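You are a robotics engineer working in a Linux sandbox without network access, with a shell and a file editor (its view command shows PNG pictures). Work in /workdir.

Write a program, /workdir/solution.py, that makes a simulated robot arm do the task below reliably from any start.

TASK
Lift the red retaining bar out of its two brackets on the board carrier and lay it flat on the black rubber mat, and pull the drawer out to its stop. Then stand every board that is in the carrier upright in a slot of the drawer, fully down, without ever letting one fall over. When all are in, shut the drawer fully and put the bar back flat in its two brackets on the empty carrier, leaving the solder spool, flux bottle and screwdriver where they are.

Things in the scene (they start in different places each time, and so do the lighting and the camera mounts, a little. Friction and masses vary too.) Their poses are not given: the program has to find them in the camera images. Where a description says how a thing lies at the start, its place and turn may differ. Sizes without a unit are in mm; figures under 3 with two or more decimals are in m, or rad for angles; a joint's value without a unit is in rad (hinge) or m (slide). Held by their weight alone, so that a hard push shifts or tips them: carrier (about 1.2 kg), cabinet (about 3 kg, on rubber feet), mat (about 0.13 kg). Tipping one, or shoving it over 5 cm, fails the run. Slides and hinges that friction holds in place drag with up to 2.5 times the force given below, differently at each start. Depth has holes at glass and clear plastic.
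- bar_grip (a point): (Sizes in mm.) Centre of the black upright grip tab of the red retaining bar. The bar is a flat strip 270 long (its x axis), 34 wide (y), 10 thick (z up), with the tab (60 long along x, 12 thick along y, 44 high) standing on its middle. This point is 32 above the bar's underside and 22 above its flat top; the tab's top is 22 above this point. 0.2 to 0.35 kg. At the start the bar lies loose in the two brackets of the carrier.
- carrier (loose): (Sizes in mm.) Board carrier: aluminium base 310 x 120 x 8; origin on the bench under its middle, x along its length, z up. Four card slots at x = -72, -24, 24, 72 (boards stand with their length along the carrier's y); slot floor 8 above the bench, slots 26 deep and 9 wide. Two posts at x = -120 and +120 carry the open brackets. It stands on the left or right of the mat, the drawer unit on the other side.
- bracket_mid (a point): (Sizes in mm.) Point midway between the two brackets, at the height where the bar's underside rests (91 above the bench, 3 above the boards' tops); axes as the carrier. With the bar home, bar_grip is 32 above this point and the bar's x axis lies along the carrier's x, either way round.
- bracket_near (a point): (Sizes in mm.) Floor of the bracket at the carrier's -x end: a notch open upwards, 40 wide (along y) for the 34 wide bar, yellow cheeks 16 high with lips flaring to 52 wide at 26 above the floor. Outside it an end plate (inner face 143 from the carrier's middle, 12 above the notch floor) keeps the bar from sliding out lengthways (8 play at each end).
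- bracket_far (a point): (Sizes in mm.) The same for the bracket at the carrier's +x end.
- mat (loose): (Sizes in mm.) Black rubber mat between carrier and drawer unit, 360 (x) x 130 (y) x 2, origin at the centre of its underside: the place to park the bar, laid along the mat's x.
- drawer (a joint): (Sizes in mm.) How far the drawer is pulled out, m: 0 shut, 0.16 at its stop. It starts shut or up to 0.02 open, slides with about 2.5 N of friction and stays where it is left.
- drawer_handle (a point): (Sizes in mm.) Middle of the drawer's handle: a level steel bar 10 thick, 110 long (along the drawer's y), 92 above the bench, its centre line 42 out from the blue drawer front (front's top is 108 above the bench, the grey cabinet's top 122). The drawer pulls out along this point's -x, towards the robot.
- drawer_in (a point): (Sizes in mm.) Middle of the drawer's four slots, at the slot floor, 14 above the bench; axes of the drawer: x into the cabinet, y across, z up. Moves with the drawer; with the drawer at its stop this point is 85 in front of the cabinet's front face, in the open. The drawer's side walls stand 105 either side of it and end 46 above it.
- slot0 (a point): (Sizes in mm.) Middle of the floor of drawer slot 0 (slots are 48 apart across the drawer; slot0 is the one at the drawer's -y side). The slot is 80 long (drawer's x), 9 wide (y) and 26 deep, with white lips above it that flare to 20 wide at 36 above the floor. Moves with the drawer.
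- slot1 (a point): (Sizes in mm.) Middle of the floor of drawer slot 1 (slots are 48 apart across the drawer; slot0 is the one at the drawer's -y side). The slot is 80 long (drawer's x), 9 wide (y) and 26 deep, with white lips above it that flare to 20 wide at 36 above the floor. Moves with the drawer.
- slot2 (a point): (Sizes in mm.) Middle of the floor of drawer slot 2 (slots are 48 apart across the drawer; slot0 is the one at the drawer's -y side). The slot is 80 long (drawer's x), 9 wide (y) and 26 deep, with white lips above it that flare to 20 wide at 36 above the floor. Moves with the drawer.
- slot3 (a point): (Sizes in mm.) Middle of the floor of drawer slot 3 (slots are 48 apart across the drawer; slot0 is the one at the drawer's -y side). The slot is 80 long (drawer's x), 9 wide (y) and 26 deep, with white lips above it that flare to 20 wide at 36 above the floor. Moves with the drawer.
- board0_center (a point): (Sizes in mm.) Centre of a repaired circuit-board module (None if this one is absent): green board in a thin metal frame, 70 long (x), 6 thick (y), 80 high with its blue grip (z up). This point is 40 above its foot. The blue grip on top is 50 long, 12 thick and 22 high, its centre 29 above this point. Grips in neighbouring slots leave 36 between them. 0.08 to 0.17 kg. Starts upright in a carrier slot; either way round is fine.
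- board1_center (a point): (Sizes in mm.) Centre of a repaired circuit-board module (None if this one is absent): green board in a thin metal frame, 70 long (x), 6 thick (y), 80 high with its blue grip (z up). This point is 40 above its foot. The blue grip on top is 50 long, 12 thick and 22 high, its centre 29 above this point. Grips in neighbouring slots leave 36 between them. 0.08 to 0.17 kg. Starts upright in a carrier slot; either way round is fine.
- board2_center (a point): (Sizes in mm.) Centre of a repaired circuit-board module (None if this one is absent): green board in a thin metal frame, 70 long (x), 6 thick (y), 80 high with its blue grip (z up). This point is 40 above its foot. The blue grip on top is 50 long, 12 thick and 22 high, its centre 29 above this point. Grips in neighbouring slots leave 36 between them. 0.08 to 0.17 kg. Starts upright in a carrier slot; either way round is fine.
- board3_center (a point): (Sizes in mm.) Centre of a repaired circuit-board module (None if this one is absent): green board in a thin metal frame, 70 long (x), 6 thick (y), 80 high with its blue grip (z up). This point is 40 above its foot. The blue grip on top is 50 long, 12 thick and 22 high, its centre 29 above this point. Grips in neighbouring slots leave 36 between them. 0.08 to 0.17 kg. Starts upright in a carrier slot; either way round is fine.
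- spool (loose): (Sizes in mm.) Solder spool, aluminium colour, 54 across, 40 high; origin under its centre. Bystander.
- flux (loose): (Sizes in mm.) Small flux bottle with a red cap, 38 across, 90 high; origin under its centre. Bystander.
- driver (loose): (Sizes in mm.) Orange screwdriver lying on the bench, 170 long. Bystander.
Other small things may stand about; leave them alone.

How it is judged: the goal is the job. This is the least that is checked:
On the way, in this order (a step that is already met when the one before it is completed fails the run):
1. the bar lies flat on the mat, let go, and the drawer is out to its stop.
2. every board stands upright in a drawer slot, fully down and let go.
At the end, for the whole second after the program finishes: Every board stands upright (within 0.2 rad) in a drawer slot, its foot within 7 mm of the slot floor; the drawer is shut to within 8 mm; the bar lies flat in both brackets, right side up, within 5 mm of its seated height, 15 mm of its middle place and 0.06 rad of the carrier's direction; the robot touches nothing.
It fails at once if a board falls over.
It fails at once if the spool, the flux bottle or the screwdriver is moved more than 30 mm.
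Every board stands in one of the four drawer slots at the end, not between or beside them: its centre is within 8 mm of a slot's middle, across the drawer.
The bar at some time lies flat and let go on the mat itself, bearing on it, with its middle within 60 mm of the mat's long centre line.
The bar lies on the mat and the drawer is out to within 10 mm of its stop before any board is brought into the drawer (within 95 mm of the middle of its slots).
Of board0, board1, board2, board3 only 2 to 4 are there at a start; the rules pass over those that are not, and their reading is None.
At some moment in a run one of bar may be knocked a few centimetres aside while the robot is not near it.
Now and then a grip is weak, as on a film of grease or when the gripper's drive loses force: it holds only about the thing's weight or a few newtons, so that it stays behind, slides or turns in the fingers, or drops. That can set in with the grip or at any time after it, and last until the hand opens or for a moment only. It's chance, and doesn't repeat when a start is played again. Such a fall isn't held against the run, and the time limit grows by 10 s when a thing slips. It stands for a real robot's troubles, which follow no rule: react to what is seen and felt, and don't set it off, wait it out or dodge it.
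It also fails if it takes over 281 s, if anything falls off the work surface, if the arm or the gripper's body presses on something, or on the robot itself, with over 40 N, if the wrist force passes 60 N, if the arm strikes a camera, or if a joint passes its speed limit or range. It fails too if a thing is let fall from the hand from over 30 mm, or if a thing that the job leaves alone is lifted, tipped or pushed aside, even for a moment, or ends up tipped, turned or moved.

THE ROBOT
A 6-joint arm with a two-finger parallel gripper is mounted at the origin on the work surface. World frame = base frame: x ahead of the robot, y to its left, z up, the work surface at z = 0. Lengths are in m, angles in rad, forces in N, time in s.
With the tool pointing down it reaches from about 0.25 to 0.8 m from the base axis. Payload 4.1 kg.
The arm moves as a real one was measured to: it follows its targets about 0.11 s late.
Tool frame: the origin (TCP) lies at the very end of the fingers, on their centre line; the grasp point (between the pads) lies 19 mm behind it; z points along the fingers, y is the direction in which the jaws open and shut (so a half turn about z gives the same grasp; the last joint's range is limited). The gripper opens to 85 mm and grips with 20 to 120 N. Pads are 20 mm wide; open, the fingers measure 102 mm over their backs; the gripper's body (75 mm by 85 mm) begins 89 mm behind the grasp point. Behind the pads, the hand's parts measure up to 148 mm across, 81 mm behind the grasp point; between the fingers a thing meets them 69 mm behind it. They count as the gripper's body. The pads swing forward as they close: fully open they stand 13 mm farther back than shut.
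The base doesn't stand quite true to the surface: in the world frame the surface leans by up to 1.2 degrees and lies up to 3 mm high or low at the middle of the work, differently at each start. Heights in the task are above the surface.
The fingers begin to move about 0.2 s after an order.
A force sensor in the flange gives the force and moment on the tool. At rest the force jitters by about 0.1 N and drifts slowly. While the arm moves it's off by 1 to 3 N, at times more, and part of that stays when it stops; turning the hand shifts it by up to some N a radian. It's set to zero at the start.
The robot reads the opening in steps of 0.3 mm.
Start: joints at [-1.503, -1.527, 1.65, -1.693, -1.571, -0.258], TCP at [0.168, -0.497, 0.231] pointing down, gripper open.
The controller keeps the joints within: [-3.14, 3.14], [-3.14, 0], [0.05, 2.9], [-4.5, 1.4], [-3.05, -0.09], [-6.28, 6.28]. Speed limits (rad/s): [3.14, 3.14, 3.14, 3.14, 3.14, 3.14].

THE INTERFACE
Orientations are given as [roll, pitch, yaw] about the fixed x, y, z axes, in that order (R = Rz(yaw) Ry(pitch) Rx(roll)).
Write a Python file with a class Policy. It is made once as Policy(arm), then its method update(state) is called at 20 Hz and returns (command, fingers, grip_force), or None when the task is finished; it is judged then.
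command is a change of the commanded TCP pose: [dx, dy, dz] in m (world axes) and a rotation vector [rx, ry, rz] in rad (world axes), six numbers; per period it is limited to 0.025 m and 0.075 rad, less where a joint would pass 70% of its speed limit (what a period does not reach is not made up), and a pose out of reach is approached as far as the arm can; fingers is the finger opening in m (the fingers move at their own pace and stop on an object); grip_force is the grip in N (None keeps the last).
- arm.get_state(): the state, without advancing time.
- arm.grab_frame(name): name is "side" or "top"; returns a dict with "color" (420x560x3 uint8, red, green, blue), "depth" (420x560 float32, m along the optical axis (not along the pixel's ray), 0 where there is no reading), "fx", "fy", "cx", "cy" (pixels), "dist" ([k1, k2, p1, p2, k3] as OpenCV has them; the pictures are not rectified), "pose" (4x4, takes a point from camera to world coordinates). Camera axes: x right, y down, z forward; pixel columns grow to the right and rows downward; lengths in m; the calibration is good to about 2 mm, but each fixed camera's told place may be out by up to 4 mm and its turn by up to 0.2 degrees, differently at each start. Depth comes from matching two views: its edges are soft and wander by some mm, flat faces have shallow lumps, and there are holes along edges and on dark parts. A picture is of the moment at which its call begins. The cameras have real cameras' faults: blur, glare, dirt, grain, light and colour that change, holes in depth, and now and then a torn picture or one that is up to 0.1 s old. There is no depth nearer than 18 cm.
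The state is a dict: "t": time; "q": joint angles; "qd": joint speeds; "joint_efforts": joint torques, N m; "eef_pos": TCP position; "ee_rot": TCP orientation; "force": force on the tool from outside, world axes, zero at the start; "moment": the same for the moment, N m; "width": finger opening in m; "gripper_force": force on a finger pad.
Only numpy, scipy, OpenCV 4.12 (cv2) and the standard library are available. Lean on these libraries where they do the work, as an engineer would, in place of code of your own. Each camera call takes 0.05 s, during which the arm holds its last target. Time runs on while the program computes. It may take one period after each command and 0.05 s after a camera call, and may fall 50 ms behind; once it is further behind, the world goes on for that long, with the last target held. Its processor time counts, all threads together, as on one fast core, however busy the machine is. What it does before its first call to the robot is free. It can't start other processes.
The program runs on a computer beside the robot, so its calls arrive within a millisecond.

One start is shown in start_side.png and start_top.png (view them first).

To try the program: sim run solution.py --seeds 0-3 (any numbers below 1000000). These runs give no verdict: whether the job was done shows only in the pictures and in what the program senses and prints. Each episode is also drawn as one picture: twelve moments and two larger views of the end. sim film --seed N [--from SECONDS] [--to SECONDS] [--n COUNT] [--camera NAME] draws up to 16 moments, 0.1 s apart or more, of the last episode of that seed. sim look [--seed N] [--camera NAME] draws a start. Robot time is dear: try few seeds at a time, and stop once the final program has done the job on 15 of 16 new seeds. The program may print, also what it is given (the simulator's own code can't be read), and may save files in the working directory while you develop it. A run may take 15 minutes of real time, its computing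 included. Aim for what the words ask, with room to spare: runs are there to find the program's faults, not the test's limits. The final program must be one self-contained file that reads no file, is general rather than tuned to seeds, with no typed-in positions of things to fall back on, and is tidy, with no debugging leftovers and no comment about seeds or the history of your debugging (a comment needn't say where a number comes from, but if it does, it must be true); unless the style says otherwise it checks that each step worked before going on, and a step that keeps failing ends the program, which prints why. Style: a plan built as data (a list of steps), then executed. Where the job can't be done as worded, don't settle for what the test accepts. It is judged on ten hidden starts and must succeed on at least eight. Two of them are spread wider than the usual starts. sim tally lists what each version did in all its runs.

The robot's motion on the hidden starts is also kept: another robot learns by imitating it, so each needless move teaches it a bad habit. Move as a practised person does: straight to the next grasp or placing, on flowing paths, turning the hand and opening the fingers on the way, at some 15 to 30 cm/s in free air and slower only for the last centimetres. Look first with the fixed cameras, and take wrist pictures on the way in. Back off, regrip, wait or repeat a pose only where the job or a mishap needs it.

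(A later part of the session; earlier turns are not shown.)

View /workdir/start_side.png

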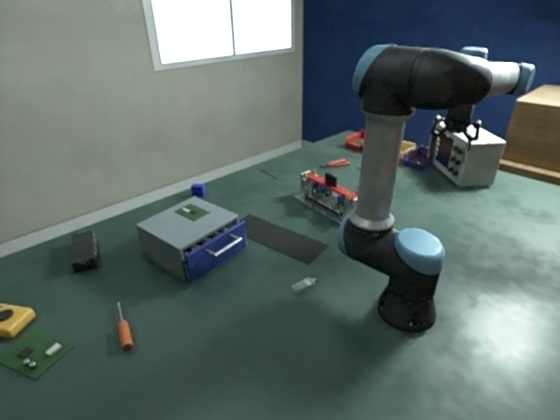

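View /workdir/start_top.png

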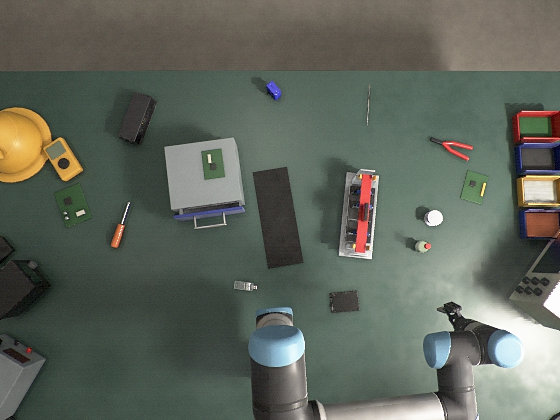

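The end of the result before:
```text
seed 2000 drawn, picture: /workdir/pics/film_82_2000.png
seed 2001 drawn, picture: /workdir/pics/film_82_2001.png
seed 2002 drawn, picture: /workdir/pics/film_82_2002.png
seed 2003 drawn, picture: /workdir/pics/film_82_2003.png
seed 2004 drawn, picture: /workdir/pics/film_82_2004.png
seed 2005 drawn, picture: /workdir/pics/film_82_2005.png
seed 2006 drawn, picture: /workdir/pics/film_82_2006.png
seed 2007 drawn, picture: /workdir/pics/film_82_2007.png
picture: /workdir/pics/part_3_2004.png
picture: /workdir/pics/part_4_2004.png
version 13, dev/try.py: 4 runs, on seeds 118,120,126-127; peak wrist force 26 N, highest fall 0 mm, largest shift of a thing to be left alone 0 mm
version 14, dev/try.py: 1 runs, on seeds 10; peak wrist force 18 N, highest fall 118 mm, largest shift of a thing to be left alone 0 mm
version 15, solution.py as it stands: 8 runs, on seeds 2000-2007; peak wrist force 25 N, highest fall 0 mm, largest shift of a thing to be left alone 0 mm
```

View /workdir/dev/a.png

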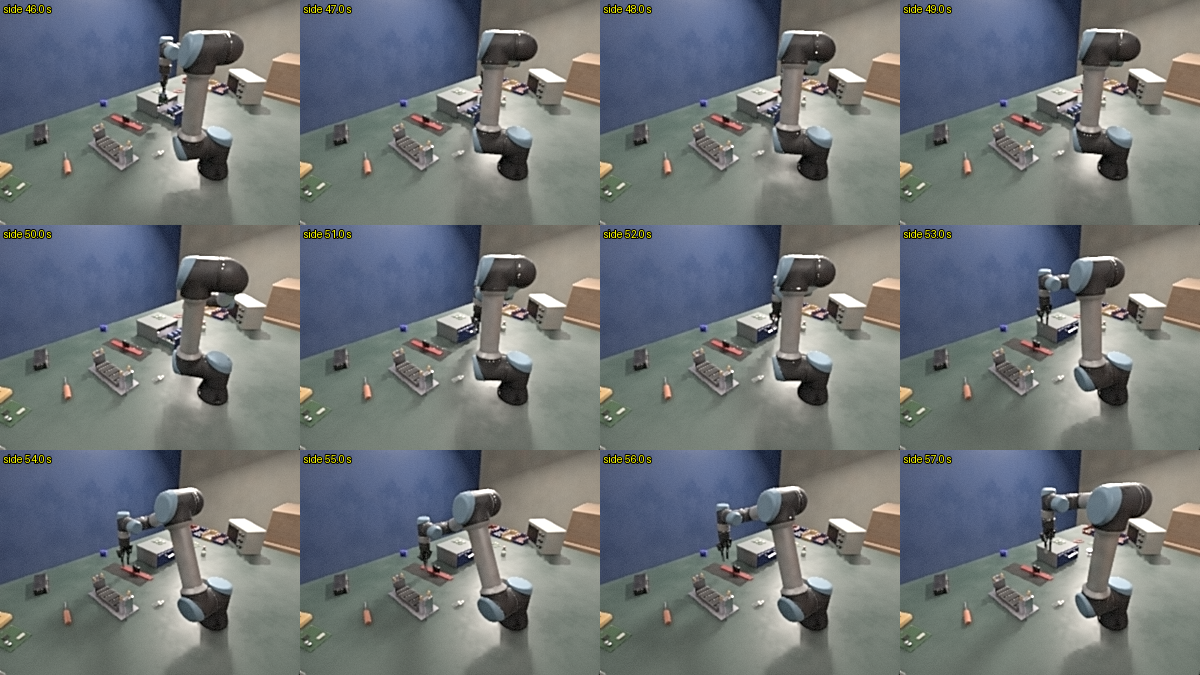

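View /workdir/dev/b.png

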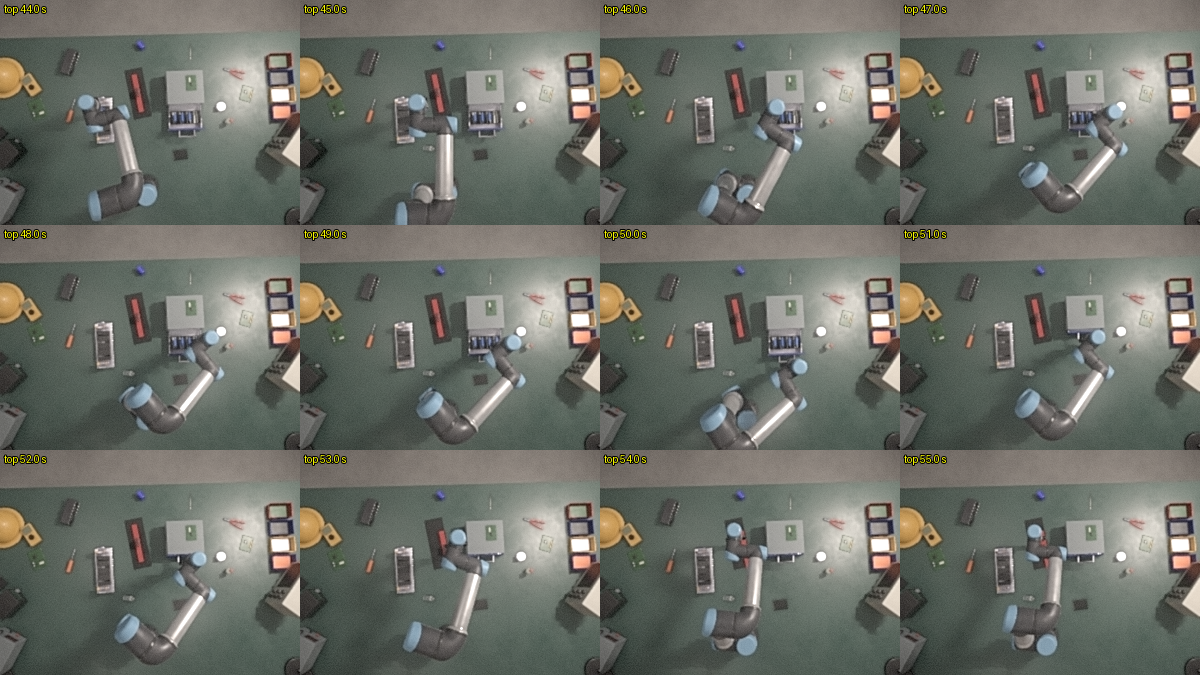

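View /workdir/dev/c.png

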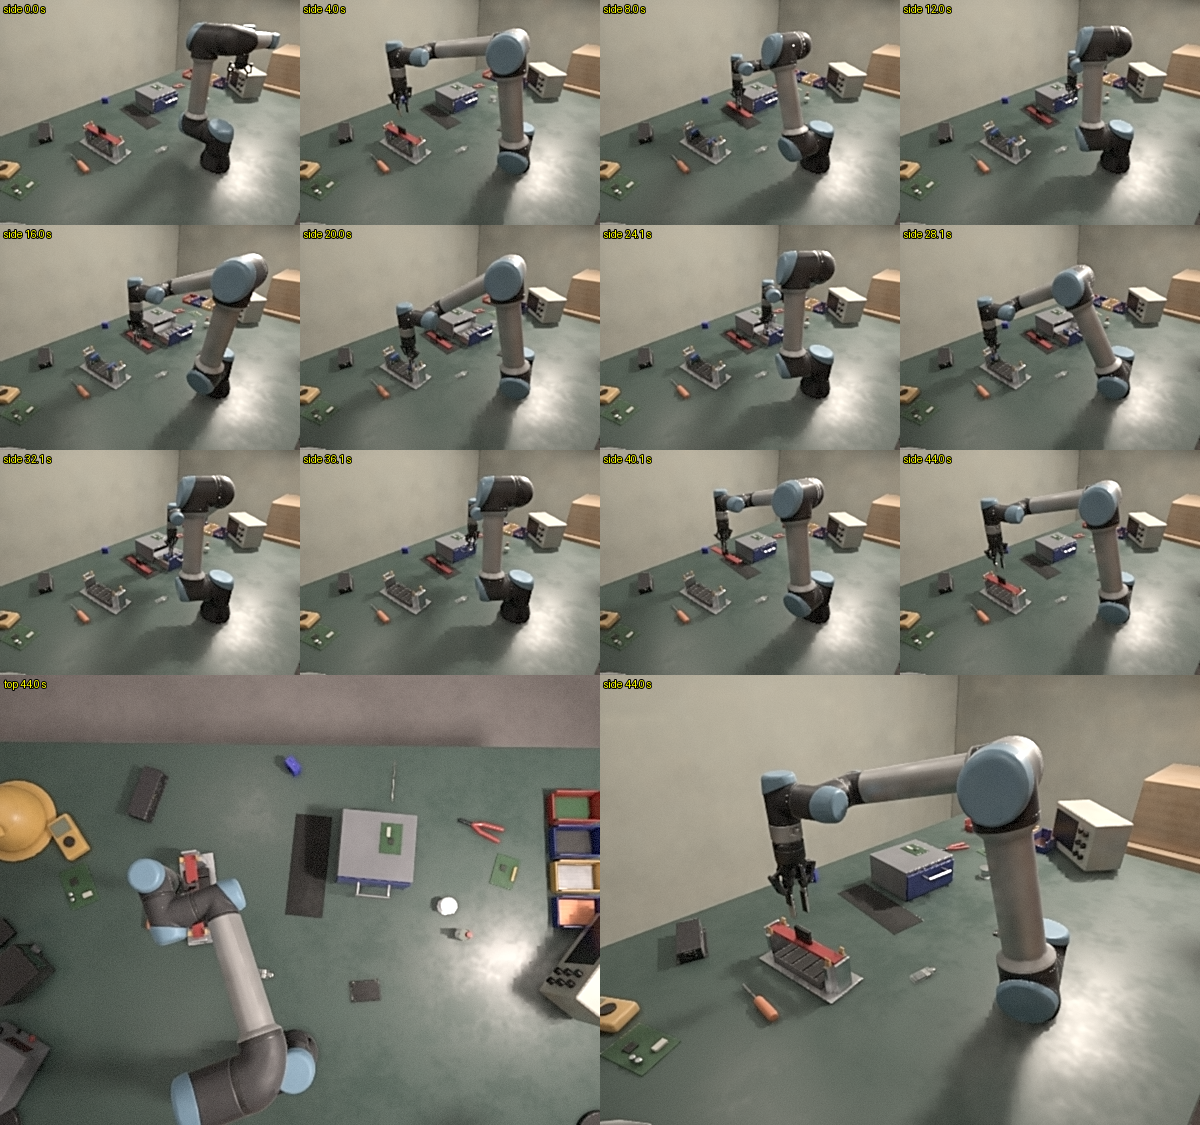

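```bash
cd /workdir && sed -n 1,520p solution.py
```

```bash
cd /workdir && sed -n 520,1010p solution.py
```

```text
"""Moves the circuit boards from their carrier into the drawer.

Things are found by fitting their outlines to pictures of the top camera. All poses are in the
bench's frame as that camera sees it; the camera's offset from the arm is learnt during the job,
from the wrist and from things the hand has held. The job itself is the list PLAN at the end.
"""
import math
from collections import Counter, deque, namedtuple

import cv2
import numpy as np
from scipy.spatial.transform import Rotation

cv2.setNumThreads(1)

# The things (m). A planar pose is (x, y, yaw); a pose of the hand is (x, y, z, yaw).
BAR_SIZE = (0.270, 0.034, 0.010)
BAR_SEAT, BRACKET_HEIGHT = 0.091, 0.026
TAB_LENGTH, TAB_TOP = 0.060, 0.054
GRIP_THICKNESS = 0.012          # of the bar's tab and of a board's grip
MAT_SIZE = (0.360, 0.130, 0.002)
CABINET_SIZE = (0.219, 0.240, 0.122)
HANDLE_HEIGHT, HANDLE_THICKNESS = 0.092, 0.010
HANDLE_SHUT = -0.161            # along the cabinet's x, from its middle
DRAWER_TRAVEL = 0.160
HANDLE_OUT = HANDLE_SHUT - DRAWER_TRAVEL
HANDLE_TO_SLOTS = 0.126
SLOT_OFFSETS = (-0.072, -0.024, 0.024, 0.072)
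SLOT_DEPTH = 0.026
LIP_HEIGHT = 0.036
CARRIER_FLOOR, DRAWER_FLOOR = 0.008, 0.014
BOARD_HEIGHT = 0.080

# The robot (m, N).
CAP_RADIUS, CAP_HEIGHT = 0.039, 0.340   # the blue cap on the wrist, above the fingertips
CAP_SETBACK = 0.002                     # its outline appears this much nearer the base than the tool's axis
SENSOR_HEIGHT = 0.305                   # the force sensor, above the fingertips
HAND_ROOM = 0.080                       # what the hand needs either side, in the direction the jaws open
PUSH_REACH = 0.016                      # from the TCP to the handle's axis when the fingers' sides push it
BAR_HOLD, BOARD_HOLD = 0.022, 0.052     # fingertips above the underside of the thing held
PLAY = 0.003                            # doubt about the height at which a thing held will come to bear
SLIDE = 0.030                           # about the most that a thing can slide and still be held
EMPTY_WIDTH, MAX_OPENING = 0.003, 0.085
GAP, WIDE_GAP = 0.011, 0.016            # left between each open finger and the thing
LIGHT_GRIP, BAR_GRIP, TIGHT_GRIP = 20.0, 25.0, 45.0

# Motion (s, m/s, m/s^2, rad/s).
PERIOD = 0.05
FREE_SPEED, LIFT_SPEED, DRAWER_SPEED = 0.28, 0.20, 0.18
NEAR_SPEED, ENTER_SPEED, FEEL_SPEED, TOUCH_SPEED = 0.10, 0.06, 0.02, 0.01
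EASING_TIME = 0.2
ACCELERATION = 0.8
TURN_SPEED, JOINT_SPEED = 1.15, 1.7

# Heights (m) that clear the boards, the brackets and everything; what is above the last is the arm.
OVER_BOARDS, OVER_BRACKETS, OVER_ALL, ARM_ABOVE = 0.100, 0.122, 0.150, 0.170

TRIES = 5
GREY, RED, BLUE, YELLOW, MATT, CYAN = range(6)
UP = np.array([0.0, 0.0, 1.0])


class StepFailed(Exception):
    """A step did not work.

    resume names the step to go back to, if it is not the same one. in_place says that the thing
    is still where it was, under the hand, so that there is no need to look for it.
    """

    def __init__(self, reason, resume=None, in_place=False):
        super().__init__(reason)
        self.resume, self.in_place = resume, in_place


class Stuck(Exception):
    """The job cannot go on."""


# ---------------------------------------------------------------- geometry

def axes(yaw):
    """Unit x and y axes of a frame turned by yaw."""
    c, s = math.cos(yaw), math.sin(yaw)
    return np.array([[c, s], [-s, c]])


def shifted(pose, along, across=0.0):
    """A planar pose moved along its own axes."""
    return np.append(pose[:2] + np.array([along, across]) @ axes(pose[2]), pose[2])


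def relative(pose, point):
    """A point's coordinates in the frame of a planar pose."""
    return axes(pose[2]) @ (point[:2] - pose[:2])


def fold(angle, period=np.pi):
    """The angle nearest zero that differs from this one by whole periods."""
    return (angle + period / 2) % period - period / 2


def at_height(pose, z):
    return np.array([pose[0], pose[1], z, pose[-1]])


def within_reach(points):
    return (points[..., 0] > 0.15) & (points[..., 0] < 1.0) & (abs(points[..., 1]) < 0.7)


def bench_frame(plane):
    """Rotation and origin, in the world, of the frame that has the plane z = ax + by + c as its z = 0."""
    return Rotation.from_rotvec([plane[1], -plane[0], 0]), plane[2] * UP


# ---------------------------------------------------------------- outlines of the things
# A model has one row (x, y, z, nx, ny, channel) for each point on an edge; in that colour
# channel the picture is brighter on the side to which the normal (nx, ny) points.

def outline(channel, size, z, centre=(0.0, 0.0), pitch=0.008):
    """Model rows of a level rectangle."""
    corners = np.array([(1, 1), (-1, 1), (-1, -1), (1, -1)]) * np.array(size[:2]) / 2 + centre
    rows = []
    for a, b in zip(np.roll(corners, 1, axis=0), corners):
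        length = np.linalg.norm(b - a)
        count = max(1, round(length / pitch))
        rows += [(*(a + (b - a) * (i + 0.5) / count), z, (a[1] - b[1]) / length, (b[0] - a[0]) / length, channel)
                 for i in range(count)]
    return np.array(rows)


def raised(model, z):
    return model + (0, 0, z, 0, 0, 0)


BAR_MODEL = np.array([row for row in outline(RED, BAR_SIZE, 0.007, pitch=0.005) if abs(row[0]) > 0.04])
GRIP_MODEL = outline(BLUE, (0.050, GRIP_THICKNESS), BOARD_HEIGHT - 0.003, pitch=0.003)
MAT_MODEL = outline(MATT, MAT_SIZE, MAT_SIZE[2], pitch=0.02)
CABINET_MODEL = outline(GREY, CABINET_SIZE, CABINET_SIZE[2])
CARRIER_MODEL = np.vstack(
    [outline(GREY, (0.310, 0.120), 0.007, pitch=0.012)]
    + [outline(YELLOW, (0.016, 0.012), 0.112, (x, y), 0.004) for x in (-0.12, 0.12) for y in (-0.026, 0.026)])
HANDLE_MODEL = np.vstack(
    [outline(GREY, (0.009, 0.110), HANDLE_HEIGHT, pitch=0.004)]
    + [row for y in (-0.05, 0.05) for row in outline(GREY, (0.030, 0.008), HANDLE_HEIGHT, (0.02, y), 0.003) if row[4]])
DRAWER_MODEL = np.vstack(
    [HANDLE_MODEL]
    + [outline(GREY, (0.080, 0.025), DRAWER_FLOOR + LIP_HEIGHT, (HANDLE_TO_SLOTS, y), 0.006) for y in SLOT_OFFSETS])
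CAP_MODEL = np.array([(CAP_RADIUS * c, CAP_RADIUS * s, CAP_HEIGHT, -c, -s, CYAN)
                      for c, s in (axes(a)[0] for a in np.linspace(0, 2 * np.pi, 48, endpoint=False))])


# ---------------------------------------------------------------- seeing

class Camera:
    """A fixed camera: straightens its pictures and relates them to the bench it sees."""

    def __init__(self, frame):
        matrix = np.array([[frame["fx"], 0, frame["cx"]], [0, frame["fy"], frame["cy"]], [0, 0, 1]])
        rows, cols = frame["depth"].shape
        self.maps = cv2.initUndistortRectifyMap(matrix, frame["dist"], None, matrix, (cols, rows), cv2.CV_32FC1)
        u, v = np.meshgrid(np.arange(cols), np.arange(rows))
        self.rays = cv2.transform(np.dstack([u, v, np.ones_like(u)]).astype(np.float32), np.linalg.inv(matrix))
        self.pose = frame["pose"]
        self.plane = self._fit_bench(self.cloud(frame["depth"]))
        rotation, origin = bench_frame(self.plane)
        self.pose = np.eye(4)
        self.pose[:3] = rotation.as_matrix().T @ (frame["pose"][:3] - np.outer(origin, (0, 0, 0, 1)))
        self.projection = matrix @ np.linalg.inv(self.pose)[:3]

    def cloud(self, depth):
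        depth = cv2.remap(depth, *self.maps, cv2.INTER_NEAREST)
        points = cv2.transform(self.rays * depth[..., None], self.pose[:3])
        points[depth <= 0] = np.nan
        return points

    @staticmethod
    def _fit_bench(cloud):
        points = cloud[::3, ::3].reshape(-1, 3)
        points = points[within_reach(points) & (abs(points[:, 2]) < 0.04)]
        design = np.column_stack([points[:, :2], np.ones(len(points))])
        keep = np.ones(len(points), bool)
        for band in (0.02, 0.012, 0.008, 0.008):
            plane = np.linalg.lstsq(design[keep], points[keep, 2], rcond=None)[0]
            keep = abs(points[:, 2] - design @ plane) < band
        return plane


# seen: the share of the outline that the arm does not hide; contrast: the mean step across that part.
Fit = namedtuple("Fit", "pose seen contrast")


class View:
    """Some frames of one camera, averaged, to which outlines are fitted."""

    def __init__(self, camera, frames):
        self.camera = camera
        depths = [frame["depth"] for frame in frames]
        self.cloud = camera.cloud(sum(depths) / np.maximum(sum(np.sign(depth) for depth in depths), 1))
        self.height = self.cloud[..., 2]
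        colour = sum(frame["color"].astype(np.float32) for frame in frames) / (255 * len(frames))
        r, g, b = cv2.split(cv2.GaussianBlur(cv2.remap(colour, *camera.maps, cv2.INTER_LINEAR), (0, 0), 0.6))
        grey = (r + g + b) / 3
        green = (g - r) / (grey + 0.1)
        bench = within_reach(self.cloud[::4, ::4]) & (abs(self.height[::4, ::4]) < 0.01)
        self.channels = {
            GREY: grey,
            RED: np.maximum(r - g - abs(g - b), 0),
            BLUE: np.maximum(b - np.maximum(r, g), 0),
            YELLOW: np.maximum(np.minimum(r, g) - b, 0),
            MATT: np.clip(1 - grey / np.median(grey[::4, ::4][bench]), 0, 0.4)
            + 0.3 * np.clip(1 - green / np.median(green[::4, ::4][bench]), 0, 1)}
        arm = cv2.dilate((self.height > ARM_ABOVE).astype(np.uint8), np.ones((7, 7), np.uint8)) > 0
        for channel in self.channels.values():
            channel[arm] = np.nan
        self.channels[CYAN] = np.clip(2 * (b - r) / (b + r + 0.1), 0, 0.3)

    def steps(self, model, poses, gap):
        """For each pose and model row, the step in the picture across the edge; NaN where it is hidden."""
        c, s, p = np.cos(poses[:, 2]), np.sin(poses[:, 2]), self.camera.projection[..., None]
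        to_pixels = np.stack([c * p[:, 0] + s * p[:, 1], c * p[:, 1] - s * p[:, 0], np.ones_like(c) * p[:, 2],
                              poses[:, 0] * p[:, 0] + poses[:, 1] * p[:, 1] + p[:, 3]], axis=2).astype(np.float32)
        steps = np.zeros((len(poses), len(model)), np.float32)
        for channel in np.unique(model[:, 5]):
            rows = model[:, 5] == channel
            for side in (1, -1):
                points = np.column_stack([model[rows, :2] + side * gap * model[rows, 3:5], model[rows, 2],
                                          np.ones(rows.sum())]).astype(np.float32)
                u, v, w = to_pixels @ points.T
                steps[:, rows] += side * cv2.remap(self.channels[channel], u / w, v / w, cv2.INTER_LINEAR)
        return steps

    def fit(self, model, guess, span, step=0.003):
        """Coarse-to-fine search for the model within span (along, across, yaw) of the guess."""
        radius = np.linalg.norm(model[:, :2], axis=1).max()
        pose, span = guess, np.array(span)
        while step > 0.0002:
            pitch = np.array([step, step, step / radius])
            ranges = [np.arange(-n, n + 1) * d for n, d in zip(np.ceil(span / pitch - 1e-6), pitch)]
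            grid = np.stack(np.meshgrid(*ranges), axis=-1).reshape(-1, 3)
            poses = pose + np.column_stack([grid[:, :2] @ axes(pose[2]), grid[:, 2]])
            steps = self.steps(model, poses, max(0.003, 0.8 * step))
            best = np.argmax(np.nansum(steps / (1 + abs(steps) / 0.4), axis=1))
            pose, span, step = poses[best], np.where(span > 0, 1.2 * pitch, 0), step / 2.5
        return self.measure(model, pose)

    def measure(self, model, pose):
        steps = self.steps(model, pose[None], 0.003)
        visible = np.isfinite(steps)
        return Fit(pose, visible.mean(), np.nansum(steps) / max(visible.sum(), 1))

    def height_along(self, pose, reach, z):
        """The median height read where a level line along a planar pose, at height z, would appear."""
        points = [(*shifted(pose, x)[:2], z, 1) for x in np.linspace(-reach, reach, 9)]
        u, v, w = self.camera.projection @ np.transpose(points)
        heights = cv2.remap(self.height, np.float32(u / w), np.float32(v / w), cv2.INTER_NEAREST)
        return np.median(np.nan_to_num(heights))

    def patches(self, mask, join, trim):
        """Planar pose, width and points of each sizeable patch of the mask within reach."""
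        mask = (mask & within_reach(self.cloud)).astype(np.uint8)
        merged = cv2.morphologyEx(mask, cv2.MORPH_CLOSE, np.ones((join, join), np.uint8))
        merged = cv2.morphologyEx(merged, cv2.MORPH_OPEN, np.ones((trim, trim), np.uint8))
        _, labels, stats, _ = cv2.connectedComponentsWithStats(merged)
        for label in np.flatnonzero(stats[1:, cv2.CC_STAT_AREA] > 120) + 1:
            points = self.cloud[(labels == label) & (mask > 0)]
            centre, sides, angle = cv2.minAreaRect(points[:, :2].copy())
            yield np.array([*centre, fold(np.radians(angle + 90 * np.argmax(sides)))]), min(sides), points


def strongest(name, contrast, fits):
    """The best of the fits, which must have at least this contrast."""
    best = max(fits, key=lambda fit: fit.seen * fit.contrast, default=None)
    if best is None or best.contrast < contrast:
        raise StepFailed(f"the {name} is not to be seen")
    return best


class Scene:
    """Where the things are, kept up to date from views."""

    def __init__(self, view):
        tops = view.patches(abs(view.height - CABINET_SIZE[2]) < 0.013, join=3, trim=9)
        self.cabinet = strongest("cabinet", 0.02, [
            view.fit(CABINET_MODEL, np.append(pose[:2], fold(pose[2], np.pi / 2)), (0.02, 0.02, 0.12), 0.004)
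            for pose, width, _ in tops if width > 0.15]).pose
        self.handle = strongest("drawer's handle", 0.02, [
            view.fit(HANDLE_MODEL, shifted(self.cabinet, HANDLE_SHUT - 0.01), (0.018, 0.006, 0), 0.002)]).pose
        ridges = view.patches(abs(view.height - 0.11) < 0.04, join=11, trim=3)
        bar = strongest("bar", 0.03, [
            view.fit(raised(BAR_MODEL, BAR_SEAT), pose, (0.07, 0.03, 0.25), 0.008)
            for pose, width, _ in ridges if width < 0.15])
        self.bar, self.bar_height = bar.pose, BAR_SEAT
        self.bar_astray = False         # whether it was found where it may not lie flat
        self.vivid = bar.contrast       # how strongly colours come out in this light
        self.carrier = strongest("carrier", 0.03, [view.fit(CARRIER_MODEL, self.bar, (0.009, 0.006, 0.03))]).pose
        between = (self.cabinet + self.carrier) / 2
        self.mat = strongest("mat", 0.1, [view.fit(MAT_MODEL, between, (0.26, 0.2, 0.9), 0.014)]).pose
        self.boards = {}                # carrier slot: the pose of its board, or None if it is seen to be empty
        self.taken = set()              # carrier slots in which a board has been gripped
        self.stowed = [False] * len(SLOT_OFFSETS)

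    @property
    def drawer_opening(self):
        return HANDLE_SHUT - relative(self.cabinet, self.handle)[0]

    @property
    def drawer_is_out(self):
        return self.drawer_opening > DRAWER_TRAVEL - 0.005

    @property
    def drawer_is_shut(self):
        return self.drawer_opening < 0.005

    @property
    def board_is_missing(self):
        return sum(self.stowed) < sum(self.boards[index] is None for index in self.taken)

    @property
    def bar_is_parked(self):
        ends = [relative(self.mat, shifted(self.bar, x)) for x in (-BAR_SIZE[0] / 2, BAR_SIZE[0] / 2)]
        return self.bar_height == MAT_SIZE[2] and (np.abs(ends) < (0.23, 0.055)).all()

    @property
    def bar_is_home(self):
        return (self.bar_height == BAR_SEAT and abs(fold(self.bar[2] - self.carrier[2])) < 0.04
                and (abs(relative(self.carrier, self.bar)) < (0.007, 0.005)).all())

    def is_cramped(self, bar):
        """Whether the hand, opened across a bar on the bench, would meet the drawer unit or a carrier post."""
        unit = shifted(self.cabinet, -self.drawer_opening / 2)
        unit_half = np.array(CABINET_SIZE[:2]) / 2 + (self.drawer_opening / 2 + 0.03, 0)
        boxes = [(unit, unit_half)] + [(shifted(self.carrier, x), (0.045, 0.035)) for x in (-0.13, 0.13)]
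        return any((abs(relative(box, shifted(bar, 0, side))) < half).all()
                   for box, half in boxes for side in (-HAND_ROOM, HAND_ROOM))

    def parking_place(self):
        places = (shifted(self.mat, 0, across) for across in (0, 0.012, -0.012, 0.024, -0.024))
        return next((place for place in places if not self.is_cramped(place)), self.mat)

    def drawer_slot(self, index):
        return shifted(self.handle, HANDLE_TO_SLOTS, SLOT_OFFSETS[index])

    def _board_in(self, view, slot, floor, span):
        """Whether a slot is in sight, and the pose of the board in it or None."""
        model = raised(GRIP_MODEL, floor)
        fit = view.fit(model, slot, span)
        in_sight = view.measure(model, slot).seen > 0.95
        if fit.contrast > 0.12 * self.vivid:
            return in_sight, fit.pose
        tall = view.height_along(slot, 0.02, floor + BOARD_HEIGHT) > floor + 0.05     # glare may hide the blue
        return in_sight, slot if tall else None

    def see_carrier(self, view):
        fit = view.fit(CARRIER_MODEL, self.carrier, (0.009, 0.009, 0.04))
        if fit.seen > 0.6:
            self.carrier = fit.pose

    def see_boards(self, view):
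        """Notes the boards in the carrier, unless the bar lies over them."""
        self.see_carrier(view)
        if np.linalg.norm(relative(self.carrier, self.bar)) < 0.06:
            return
        for index, offset in enumerate(SLOT_OFFSETS):
            slot = shifted(self.carrier, offset) + (0, 0, np.pi / 2)
            in_sight, board = self._board_in(view, slot, CARRIER_FLOOR, (0.006, 0.003, 0))
            if in_sight:
                self.boards[index] = board

    def see_stowed(self, view):
        """Notes the drawer's slots in which a board stands; one that is caught on the end leans far over."""
        for index in range(len(SLOT_OFFSETS)):
            slot = self.drawer_slot(index)
            in_sight, board = self._board_in(view, slot, DRAWER_FLOOR, (0.03, 0.009, 0))
            if in_sight:
                self.stowed[index] = board is not None and abs(relative(slot, board)[0]) < 0.013

    def see_cabinet(self, view):
        fit = view.fit(CABINET_MODEL, self.cabinet, (0.012, 0.009, 0.04))
        if fit.seen > 0.7:
            self.cabinet = fit.pose

    def see_drawer(self, view, span=0.045):
        """Returns whether the drawer was seen."""
        self.see_cabinet(view)
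        guess = shifted(self.cabinet, relative(self.cabinet, self.handle)[0])
        model, turn = (DRAWER_MODEL, 0.01) if self.drawer_opening > DRAWER_TRAVEL / 2 else (HANDLE_MODEL, 0)
        fit = view.fit(model, guess, (span, 0.006, turn))
        found = min(fit.seen, view.measure(model, guess).seen) > 0.5 and fit.contrast > 0.03
        if found:
            self.handle = fit.pose
        return found

    def see_bar(self, view):
        """Follows the bar through a knock. Returns whether it was seen."""
        fit = view.fit(raised(BAR_MODEL, self.bar_height), self.bar, (0.12, 0.09, 0.6), 0.01)
        found = fit.seen > 0.55 and fit.contrast > 0.4 * self.vivid
        if found:
            self.bar = fit.pose
        return found

    def search_bar(self, view):
        """Finds the bar wherever it has fallen."""
        fits, heights = [], []
        for pose, _, points in view.patches(view.channels[RED] > 0.5 * self.vivid, join=21, trim=3):
            height = np.median(points[:, 2]) - BAR_SIZE[2]
            heights.append(next((z for z in (MAT_SIZE[2], BAR_SEAT) if abs(height - z) < 0.007), height))
            fits.append(view.fit(raised(BAR_MODEL, heights[-1]), pose, (0.07, 0.02, 0.2), 0.006))
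        best = strongest("bar", 0.3 * self.vivid, fits)
        self.bar, self.bar_height = best.pose, next(z for z, fit in zip(heights, fits) if fit is best)
        self.bar_astray = not (self.bar_is_parked or self.bar_is_home)


# ---------------------------------------------------------------- moving

class Path:
    """A path of the hand, put together from lines and rounded corners, each with its speed limit."""

    def __init__(self, start):
        self.points, self.limits = np.array([start]), np.zeros(1)

    def curve(self, corner, goal, speed):
        start = self.points[-1]
        count = 2 + int((np.linalg.norm(corner - start) + np.linalg.norm(goal - corner)) / 0.002)
        t = np.linspace(0, 1, count + 1)[1:, None]
        self.points = np.vstack([self.points, (1 - t) ** 2 * start + 2 * t * (1 - t) * corner + t ** 2 * goal])
        self.limits = np.append(self.limits, np.full(count, speed))
        return self

    def line(self, goal, speed):
        return self.curve((self.points[-1] + goal) / 2, goal, speed)

    def vertical(self, z, speed):
        return self.line(at_height(self.points[-1], z), speed)

    def rise(self, z):
        return self.vertical(max(z, self.points[-1, 2]), LIFT_SPEED)

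    def arch(self, goal, top):
        """Up to the height top, across and down to the goal, turning the hand on the way."""
        start, first = self.points[-1], len(self.points) - 1
        across = np.append(goal[:2] - start[:2], (0, 0))
        distance = np.linalg.norm(across)
        top = max(top, start[2], goal[2]) if distance > 0.004 else max(start[2], goal[2])
        rounding = across * min(0.5, 0.1 / max(distance, 1e-6))
        unturned = np.append(goal[:3], start[3])
        self.curve(at_height(start, top), at_height(start, top) + rounding, FREE_SPEED)
        self.line(at_height(unturned, top) - rounding, FREE_SPEED)
        self.curve(at_height(unturned, top), unturned, FREE_SPEED)
        legs = np.linalg.norm(np.diff(self.points[first:], axis=0), axis=1) + 1e-9
        way = (np.cumsum(legs) - legs / 2) / legs.sum()
        turned = np.cumsum(legs * np.minimum(np.minimum(way, 1 - way), 0.2))
        self.points[first + 1:, 3] += (goal[3] - start[3]) * turned / turned[-1]
        return self

    def poses(self):
        """The poses to command, one period apart."""
        lengths = np.linalg.norm(np.diff(self.points, axis=0) * (1, 1, 1, 0.08), axis=1)
        keep = np.append(True, lengths > 1e-6)
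        points, limits, lengths = self.points[keep], self.limits[keep], lengths[keep[1:]]
        if len(points) < 3:
            return self.points[-1:]
        heading = np.diff(points, axis=0) / lengths[:, None]
        bend = np.linalg.norm(np.diff(heading[:, :3], axis=0), axis=1) / ((lengths[1:] + lengths[:-1]) / 2)
        swing = np.diff(np.arctan2(points[:, 1], points[:, 0])) / lengths
        joints = np.maximum(abs(swing), abs(heading[:, 3] - swing))
        radius = np.hypot(points[1:-1, 0], points[1:-1, 1])
        speed = np.zeros(len(points))
        speed[1:-1] = np.minimum.reduce([
            limits[1:-1],
            np.sqrt(1.5 * ACCELERATION / (bend + 1e-6)),
            TURN_SPEED / (abs(heading[1:, 3]) + 1e-6),
            JOINT_SPEED / (joints[1:] + 1e-6),                          # the base and the last joint
            np.interp(radius, (0.74, 0.85), (FREE_SPEED, NEAR_SPEED))])  # the elbow, as the arm stretches
        ramp = 2 * ACCELERATION * np.append(0, np.cumsum(lengths))
        squared = np.minimum(np.minimum.accumulate(speed ** 2 - ramp) + ramp,
                             np.minimum.accumulate((speed ** 2 + ramp)[::-1])[::-1] - ramp)
        speed = np.sqrt(np.maximum(squared, 0))
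        times = np.append(0, np.cumsum(2 * lengths / (speed[1:] + speed[:-1])))
        ticks = np.linspace(0, times[-1], math.ceil(times[-1] / PERIOD) + 1)[1:]
        return np.column_stack([np.interp(ticks, times, column) for column in points.T])


class Hand:
    """The gripper, commanded and sensed in the bench's frame. Its moves are generators of commands."""

    def __init__(self, state, plane):
        self.rotation, self.origin = bench_frame(plane)
        self.opening, self.grip = state["width"], LIGHT_GRIP
        self.holding, self.firm = None, 0.0     # what it holds, and the pad force when it was gripped
        self.slid, self.play = False, PLAY      # play: how much lower than planned the thing may hang
        self.loads = deque(maxlen=4)
        self.sense(state)
        self.target = np.append(self.position, state["ee_rot"][2])
        self.attitude = Rotation.from_euler("xyz", state["ee_rot"])
        self.lean = (self.attitude * self._upright(self.target[3]).inv()).as_rotvec()
        self.detour = np.zeros(4)               # what calibration has put between the hand and its path
        self.doubt = np.eye(2) * 0.005 ** 2     # covariance of the camera's remaining offset

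    def _upright(self, yaw):
        return self.rotation * Rotation.from_euler("xz", [np.pi, yaw])

    def sense(self, state):
        self.position = self.rotation.apply(state["eef_pos"] - self.origin, inverse=True)
        self.loads.append(self.rotation.apply([state["force"], state["moment"]], inverse=True).ravel())
        self.width, self.squeeze = state["width"], state["gripper_force"]
        if self.holding and self.squeeze < 0.94 * self.firm:    # the pad force sags when a thing slides
            self.slid, self.play, self.grip = True, SLIDE, TIGHT_GRIP

    def command(self, pose):
        self.lean = 0.85 * self.lean
        attitude = Rotation.from_rotvec(self.lean) * self._upright(pose[3])
        move = self.rotation.apply(pose[:3] - self.target[:3])
        turn = (attitude * self.attitude.inv()).as_rotvec()
        self.target, self.attitude = np.array(pose), attitude
        return np.append(move, turn), min(self.opening, MAX_OPENING), self.grip

    def calibrate(self, direction, error, spread):
        """Weighs in that, along direction, the camera puts a thing further by error than the arm does."""
        gain = self.doubt @ direction / (direction @ self.doubt @ direction + spread ** 2)
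        self.doubt -= np.outer(gain, direction @ self.doubt)
```

```text
        self.doubt -= np.outer(gain, direction @ self.doubt)
        shift = np.append(gain * error, 0)
        self.origin -= self.rotation.apply(shift)
        self.position += shift
        self.target[:3] += shift
        self.detour[:3] += shift

    def aim(self, pose, z, crosswise=False):
        """The hand's pose over a planar pose, the way round that needs less turning.

        The jaws close along the pose's y axis, or along its x axis if crosswise.
        """
        swing = math.atan2(pose[1], pose[0]) - math.atan2(self.target[1], self.target[0])
        easy = self.target[3] + 0.3 * swing
        return np.array([pose[0], pose[1], z, easy + fold(pose[2] + crosswise * np.pi / 2 - easy)])

    def path(self):
        self.detour = np.zeros(4)
        return Path(self.target)

    def reach(self, goal, near, opening):
        """A path of the empty hand over everything and down to the goal, slow from the height near."""
        self.opening = opening
        if np.linalg.norm(goal[:2] - self.target[:2]) < 0.004:
            return self.path().line(goal, NEAR_SPEED)
        entry = max(near, OVER_BOARDS)
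        path = self.path().rise(OVER_BOARDS + 0.01).arch(at_height(goal, entry), max(entry + 0.03, OVER_ALL))
        return path.vertical(near, LIFT_SPEED).vertical(goal[2], NEAR_SPEED)

    def follow(self, path, watch=None, ceiling=None):
        """Follows the path until watch returns True, and returns whether it did.

        ceiling gives a further limit on the speed. Both are called each period.
        """
        poses = np.vstack([self.target, path.poses()])
        progress, last = 0.0, len(poses) - 1
        while progress < last + (3 if watch else 0):
            if self.holding and self.width < EMPTY_WIDTH:
                lost, self.holding = self.holding, None
                yield from self.halt()
                raise StepFailed(f"the {lost} slipped out of the fingers")
            if watch and watch():
                return True
            leg = min(int(progress), last - 1)
            speed = np.linalg.norm(poses[leg + 1, :3] - poses[leg, :3]) / PERIOD
            progress += min(1.0, ceiling() / max(speed, 1e-6)) if ceiling else 1.0
            self.detour *= 0.7
            yield self.command(self.detour + [np.interp(progress, range(last + 1), column) for column in poses.T])
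        return False

    def easing(self, point, direction, speed):
        """A ceiling that falls evenly to this speed at the point, and stays there beyond it."""
        offset = point[:3] - self.target[:3]
        ahead = offset @ direction
        return speed + np.linalg.norm(offset - min(ahead, 0) * direction) / EASING_TIME

    def stay(self):
        """Stops the arm where it is, not where it was heading."""
        yield self.command(np.append(self.position, self.target[3]))

    def halt(self):
        """Lets the arm catch up with its target."""
        for _ in range(4):
            yield self.command(self.target)

    def slide_to_stop(self, path, stop, direction, margin):
        """Ends the path by moving the drawer along direction until it stops, at most margin beyond stop."""
        stop, onward = np.append(stop[:3], path.points[-1, 3]), np.append(direction, 0)
        watched = min(margin, (stop - path.points[-1]) @ onward - 0.004)    # by then the drawer is sliding
        contact = Resistance(self, direction, stop - watched * onward, 2.5)
        yield from self.follow(path.line(stop + margin * onward, DRAWER_SPEED), contact,
                               lambda: self.easing(stop - 0.003 * onward, direction, FEEL_SPEED))
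        yield from self.stay()

    def start_closing(self, grip):
        self.opening, self.grip = 0.0, grip
        yield self.command(self.target)

    def finish_closing(self, name, size):
        """Waits until the fingers have stopped, and checks that they hold something of this size."""
        stopped = 0
        for _ in range(20):
            before = self.width
            yield self.command(self.target)
            stopped += abs(self.width - before) < 0.001 and (self.squeeze > 0 or self.width < EMPTY_WIDTH)
            if stopped >= (1 if self.squeeze > 0.8 * self.grip else 3):
                break
        if abs(self.width - size) > 0.005:
            raise StepFailed(f"the fingers missed the {name}")
        if self.squeeze < 0.8 * self.grip:
            raise StepFailed(f"the grip on the {name} is weak", in_place=True)
        self.holding, self.firm = name, min(self.squeeze, 1.1 * self.grip)
        self.slid, self.play = False, PLAY

    def start_opening(self):
        """Orders the fingers, if they are closed, to stand clear of what they held."""
        self.opening = self.opening or max(self.width, GRIP_THICKNESS) + 2 * GAP
        self.holding = None
        yield self.command(self.target)

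    def finish_opening(self, short_by=0.018):
        for _ in range(20):
            if self.width > min(self.opening, MAX_OPENING) - short_by:
                break
            yield self.command(self.target)


class Resistance:
    """Watches for the force against the hand's travel to rise, once the hand has come past a point."""

    def __init__(self, hand, direction, point, rise):
        self.hand, self.direction, self.point, self.rise = hand, direction, point[:3], rise
        self.free = None        # force and moment while the way was easiest

    @property
    def load(self):
        """The force and moment that have been added since."""
        return self.hand.loads[-1] - self.free

    def __call__(self):
        offset = self.hand.position - self.point
        past = offset @ self.direction
        if past < 0 or np.linalg.norm(offset - past * self.direction) > 0.01:
            return False
        recent = np.median(self.hand.loads, axis=0)
        if self.free is None or (recent - self.free)[:3] @ self.direction > 0:
            self.free = recent
        return -self.load[:3] @ self.direction > self.rise


# ---------------------------------------------------------------- the job

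class Policy:
    def __init__(self, arm):
        self.arm = arm
        self.camera = self.scene = self.hand = None
        self.sighted = False    # whether the camera has been compared with the wrist
        self.laid = None        # where the arm put the bar down, until the camera has been compared with that
        self.run = self.execute(PLAN)

    def update(self, state):
        if self.hand:
            self.hand.sense(state)
        return next(self.run, None)

    def execute(self, plan):
        """Runs the steps in turn; after one that fails, recovers and tries again."""
        names = [step.name for step in plan]
        index, failures, mishap = 0, Counter(), None
        while index < len(plan):
            step = plan[index]
            try:
                if mishap and self.hand:
                    yield from self.recover(mishap.in_place)
                outcome = yield from step.action(self, *step.arguments)
                print(f"{step.name}: {outcome}")
                index, mishap = index + 1, None
            except (StepFailed, Stuck) as failure:
                failures[step.name] += 1
                if isinstance(failure, Stuck) or failures[step.name] == TRIES:
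                    print(f"{step.name}: giving up, because {failure}")
                    return
                print(f"{step.name}: trying again, because {failure}")
                index, mishap = names.index(failure.resume or step.name), failure

    def recover(self, in_place):
        yield from self.hand.start_opening()
        yield from self.hand.finish_opening(short_by=0.008)
        if not in_place:
            yield from self.look_from_aside()

    # Looking. Most pictures are taken while the fingers close or open, when the arm rests anyway.

    def look(self, count=3):
        frames = [self.arm.grab_frame("top") for _ in range(count)]
        self.camera = self.camera or Camera(frames[0])
        if self.hand:
            self.hand.sense(self.arm.get_state())
        return View(self.camera, frames)

    def look_from_aside(self):
        """Takes the arm out of the way and finds everything again."""
        hand, scene = self.hand, self.scene
        bearing = math.atan2(hand.target[1], hand.target[0]) - 0.3
        aside = np.append(0.3 * axes(bearing)[0], (0.2, hand.target[3]))
        yield from hand.follow(hand.path().rise(OVER_ALL).arch(aside, aside[2]))
        yield from hand.halt()
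        view = self.look(5)
        scene.search_bar(view)
        scene.see_boards(view)
        if scene.see_drawer(view, DRAWER_TRAVEL) and scene.drawer_opening > DRAWER_TRAVEL - 0.03:
            scene.see_stowed(view)
        if scene.board_is_missing:
            raise Stuck("a board stands neither in the carrier nor in a slot of the drawer")

    def sight_wrist(self, view, position, spread):
        """The wrist's cap stands over the fingers, so where it appears shows the camera's offset."""
        cap = shifted(np.append(position[:2], math.atan2(position[1], position[0])), -CAP_SETBACK)
        fit = view.fit(raised(CAP_MODEL, position[2]), cap, (0.009, 0.009, 0))
        if fit.contrast > 0.05:
            for axis, error in zip(np.eye(2), fit.pose[:2] - cap[:2]):
                self.hand.calibrate(axis, error, spread)

    def sight_parked_bar(self, view):
        """The fingers centred the bar, so its side shows the camera's offset; if it has moved, the wrist does."""
        scene, laid, self.laid = self.scene, self.laid, None
        if (laid is not None and scene.see_bar(view)
                and np.linalg.norm(relative(laid, scene.bar)) < 0.012 and abs(fold(scene.bar[2] - laid[2])) < 0.02):
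            self.hand.calibrate(axes(laid[2])[1], relative(laid, scene.bar)[1], 0.0007)
        else:
            self.sight_wrist(view, self.hand.position.copy(), 0.003)

    # Handling.

    def carry(self, goal, clear, guides):
        """Lifts the thing held, takes it to the goal and lowers it until it bears; returns its load.

        Below the height clear it goes straight up and down; it may meet guides from this far above the goal.
        """
        hand, start = self.hand, self.hand.target.copy()
        path = hand.path().vertical(start[2] + SLOT_DEPTH, NEAR_SPEED).rise(clear)
        path.arch(at_height(goal, clear), clear + 0.042).vertical(goal[2] + guides, LIFT_SPEED)

        def slid_on_lifting():
            return hand.slid and math.dist(hand.target[:2], start[:2]) < 0.002 < math.dist(goal[:2], start[:2])

        load = yield from self.lower(path, goal, guides, slid_on_lifting)
        if load is None:
            yield from self.put_back(start)
        return load

    def lower(self, path, goal, guides, abandon=lambda: False):
        """Ends the path by lowering the thing held until it bears. Returns its load, or None if abandoned."""
        hand = self.hand
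        contact = Resistance(hand, -UP, at_height(goal, goal[2] + guides), 5.0)

        def done():
            contact.point = at_height(goal, goal[2] + guides + hand.play - PLAY)[:3]
            return contact() or abandon()

        def ceiling():
            return hand.easing(at_height(goal, goal[2] + hand.play), -UP, TOUCH_SPEED)

        yield from hand.follow(path.vertical(goal[2] - 0.007, ENTER_SPEED), done, ceiling)
        if abandon():
            return None
        load = contact.load
        yield from hand.stay()
        return (load + contact.load) / 2

    def put_back(self, start):
        """Lowers a thing that began to slide as it was lifted, to be gripped afresh."""
        hand, name = self.hand, self.hand.holding
        yield from hand.halt()
        if hand.width > EMPTY_WIDTH:
            slow = at_height(start, start[2] + SLIDE)
            contact = Resistance(hand, -UP, at_height(start, slow[2] + 0.005), 3.0)
            yield from hand.follow(hand.path().line(start, NEAR_SPEED), contact,
                                   lambda: hand.easing(slow, -UP, TOUCH_SPEED))
            yield from hand.stay()
        raise StepFailed(f"the {name} slid in the fingers", in_place=hand.position[2] < start[2] + 0.05)

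    def insert_board(self, goal):
        """Carries the board into a slot, easing it off where it catches; returns how much too high it stopped."""
        hand = self.hand
        along, across = axes(goal[3])
        guides = LIP_HEIGHT + 0.004
        load = yield from self.carry(goal, OVER_BOARDS + BOARD_HOLD, guides)
        inside = SLOT_DEPTH - 0.008     # stopping below this, its foot is in the slot, even if it has slid
        steps = [0.006, 0.005, 0.004, 0.004, 0.003, 0.003]
        while (high := hand.position[2] - goal[2]) > max(inside, 0.005):
            if not steps:
                raise Stuck("the board does not go down into its slot")
            inside = min(inside, high - 0.02)
            force = load[:3]
            moment = load[3:] + np.cross((SENSOR_HEIGHT + BOARD_HOLD) * UP, force)      # about the board's foot
            if abs(force[:2] @ across) > max(2.0, 0.5 * force[2]):                      # on a sloping lip
                goal[:2] += steps.pop(0) / 2 * np.sign(force[:2] @ across) * across
            else:                                                                       # on the end of the slot
                goal[:2] += steps.pop(0) * np.sign(moment[:2] @ across) * along
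            free = hand.target[2] + 0.015
            yield from hand.follow(hand.path().curve(at_height(hand.target, free), at_height(goal, free), ENTER_SPEED))
            load = yield from self.lower(hand.path(), goal, guides)
        return high

    def move_bar(self, place, height):
        """Takes the bar by its tab, sets it down at a planar pose and begins to let go.

        Returns how much too high it stopped, and whether the fingers centred it sideways.
        """
        hand, scene = self.hand, self.scene
        by_ends = scene.bar_height < BAR_SEAT / 2 and scene.is_cramped(scene.bar)
        size = TAB_LENGTH if by_ends else GRIP_THICKNESS
        goal = hand.aim(scene.bar, scene.bar_height + BAR_HOLD, crosswise=by_ends)
        tab_top = at_height(goal, scene.bar_height + TAB_TOP)

        def sight_on_the_way():
            if not self.sighted and math.dist(hand.position, tab_top[:3]) < 0.012:
                self.sighted, position = True, hand.position.copy()
                self.sight_wrist(self.look(1), position, 0.003)

        path = hand.reach(goal, tab_top[2] + 0.025, size + 2 * WIDE_GAP)
        yield from hand.follow(path, None if self.sighted else sight_on_the_way)
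        yield from hand.start_closing(BAR_GRIP)
        yield from hand.finish_closing("bar", size)
        if scene.bar_astray:
            hand.play = SLIDE
        goal = hand.aim(place, height + BAR_HOLD, crosswise=by_ends)
        yield from self.carry(goal, OVER_BRACKETS + BAR_HOLD, BRACKET_HEIGHT)
        scene.bar, scene.bar_height, scene.bar_astray = place, height, False
        yield from hand.start_opening()
        return hand.position[2] - goal[2], not by_ends

    # The steps. Each returns a few words on its outcome, and does nothing if its aim is already met.

    def survey(self):
        self.scene = Scene(self.look(5))
        plane = self.camera.plane.copy()
        middle = plane @ np.append(self.scene.mat[:2], 1)
        plane[2] += np.clip(middle / 2, -0.003, 0.003) - middle     # the camera's own height is as doubtful
        self.hand = Hand(self.arm.get_state(), plane)
        yield self.hand.command(self.hand.target)
        return f"carrier, mat and drawer found, the drawer {1000 * self.scene.drawer_opening:.0f} mm open"

    def park_bar(self):
        hand, scene = self.hand, self.scene
        if scene.bar_is_parked:
            return "it lies on the mat"
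        high, centred = yield from self.move_bar(scene.parking_place(), MAT_SIZE[2])
        if high > hand.play + 0.001:
            raise StepFailed("the bar came to rest above the mat")
        view = self.look()
        self.sight_wrist(view, hand.position.copy(), 0.002)
        self.laid = np.append(hand.position[:2], scene.mat[2]) if centred else None
        scene.see_boards(view)
        yield from hand.finish_opening()
        return landing_note(high, hand.slid)

    def open_drawer(self):
        hand, scene = self.hand, self.scene
        if scene.drawer_is_out:
            return "it is out"
        goal = hand.aim(scene.handle, HANDLE_HEIGHT - 0.015, crosswise=True)
        yield from hand.follow(hand.reach(goal, CABINET_SIZE[2], GRIP_THICKNESS + 2 * GAP))
        yield from hand.start_closing(LIGHT_GRIP)
        self.sight_parked_bar(self.look())
        yield from hand.finish_closing("handle", HANDLE_THICKNESS)

        outward = -np.append(axes(scene.cabinet[2])[0], 0)
        stop = hand.target[:3] + outward * (relative(scene.cabinet, hand.target)[0] - HANDLE_OUT)
        yield from hand.slide_to_stop(hand.path(), stop, outward, 0.007)
        yield from hand.start_opening()

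        view = self.look()
        scene.handle = shifted(scene.cabinet, relative(scene.cabinet, hand.position)[0])
        if scene.see_drawer(view) and not hand.slid:
            hand.calibrate(outward[:2], (scene.handle[:2] - hand.position[:2]) @ outward[:2], 0.0007)
        if not scene.drawer_is_out:
            raise StepFailed("the drawer is not out to its stop")
        bar_seen = scene.see_bar(view)
        if not (bar_seen and scene.bar_is_parked):
            raise StepFailed("the bar is not to be seen well on the mat", resume="park the bar", in_place=bar_seen)
        scene.see_boards(view)
        yield from hand.finish_opening()
        return f"out by {1000 * scene.drawer_opening:.0f} mm"

    def stow_board(self, index):
        hand, scene = self.hand, self.scene
        if index not in scene.boards:
            raise StepFailed("the carrier's slot was hidden")
        if scene.boards[index] is None:
            return "none there"
        goal = hand.aim(scene.boards[index], CARRIER_FLOOR + BOARD_HOLD)
        yield from hand.follow(hand.reach(goal, OVER_BOARDS, GRIP_THICKNESS + 2 * GAP))
        yield from hand.start_closing(LIGHT_GRIP)
        view = self.look()
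        if scene.see_drawer(view):
            scene.see_stowed(view)
        if scene.drawer_opening < DRAWER_TRAVEL - 0.015:
            raise StepFailed("the drawer has been pushed in", resume="open the drawer")
        if scene.board_is_missing:
            raise StepFailed("a stowed board is not to be seen in its slot")
        yield from hand.finish_closing("board", GRIP_THICKNESS)

        scene.taken.add(index)
        free = [slot for slot, filled in enumerate(scene.stowed) if not filled]
        slot = min(free, key=lambda i: math.dist(scene.carrier[:2], scene.drawer_slot(i)[:2]))
        high = yield from self.insert_board(hand.aim(scene.drawer_slot(slot), DRAWER_FLOOR + BOARD_HOLD))
        scene.stowed[slot], scene.boards[index] = True, None
        yield from hand.start_opening()
        scene.see_boards(self.look())
        yield from hand.finish_opening()
        return f"in drawer slot {slot}, {landing_note(high, hand.slid)}"

    def shut_drawer(self):
        hand, scene = self.hand, self.scene
        if scene.drawer_is_shut:
            return "it is shut"
        if any(board is not None for board in scene.boards.values()):
            raise StepFailed("a board is still in the carrier", resume="stow board 0")
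        inward = np.append(axes(scene.cabinet[2])[0], (0, 0))
        touch = hand.aim(shifted(scene.handle, -PUSH_REACH), HANDLE_HEIGHT - 0.012)
        before = touch - 0.014 * inward
        path = hand.path().rise(OVER_BOARDS).arch(at_height(before, OVER_BOARDS + 0.005), OVER_ALL - 0.01)
        path.curve(before, touch - 0.003 * inward, NEAR_SPEED).line(touch + 0.003 * inward, ENTER_SPEED)
        yield from hand.slide_to_stop(path, touch + scene.drawer_opening * inward, inward[:3], 0.004)

        view = self.look()
        scene.see_cabinet(view)
        scene.handle = shifted(scene.cabinet, relative(scene.cabinet, hand.position)[0] + PUSH_REACH)
        if not scene.drawer_is_shut:
            raise StepFailed("the drawer is not shut")
        scene.see_carrier(view)
        parked = scene.bar
        if not scene.see_bar(view):
            yield from self.look_from_aside()
        knock = math.dist(parked[:2], scene.bar[:2])
        return "shut" + (f"; the bar has been knocked {1000 * knock:.0f} mm" if knock > 0.01 else "")

    def return_bar(self):
        hand, scene = self.hand, self.scene
        if scene.bar_is_home:
            return "it lies in its brackets"
        high, _ = yield from self.move_bar(scene.carrier, BAR_SEAT)
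        yield from hand.finish_opening()
        if abs(high) > 0.004 or hand.play > PLAY:
            yield from self.look_from_aside()
            if not scene.bar_is_home:
                raise StepFailed("the bar is not down in its brackets", in_place=True)
        return landing_note(high, hand.slid)

    def finish(self):
        hand, scene = self.hand, self.scene
        yield from hand.follow(hand.path().rise(BAR_SEAT + TAB_TOP + 0.04))
        view = self.look()
        scene.see_drawer(view)
        if not scene.drawer_is_shut:
            raise StepFailed("the drawer is not shut", resume="shut the drawer")
        bar = view.fit(raised(BAR_MODEL, BAR_SEAT), scene.carrier, (0.006, 0.003, 0.02))
        if bar.seen > 0.2 and bar.contrast < 0.4 * scene.vivid:
            raise StepFailed("the bar is not in its brackets", resume="put the bar back")
        gap = max(scene.drawer_opening, 0)
        return f"done, {sum(scene.stowed)} boards stowed, the drawer {1000 * gap:.0f} mm from shut"


def landing_note(high, slid):
    return f"set down {1000 * high:+.1f} mm from the height expected" + (", after sliding in the fingers" * slid)


Step = namedtuple("Step", "name action arguments", defaults=[()])

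PLAN = [
    Step("survey the bench", Policy.survey),
    Step("park the bar", Policy.park_bar),
    Step("open the drawer", Policy.open_drawer),
    *(Step(f"stow board {index}", Policy.stow_board, (index,)) for index in range(len(SLOT_OFFSETS))),
    Step("shut the drawer", Policy.shut_drawer),
    Step("put the bar back", Policy.return_bar),
    Step("lift the hand clear and check", Policy.finish),
]
```

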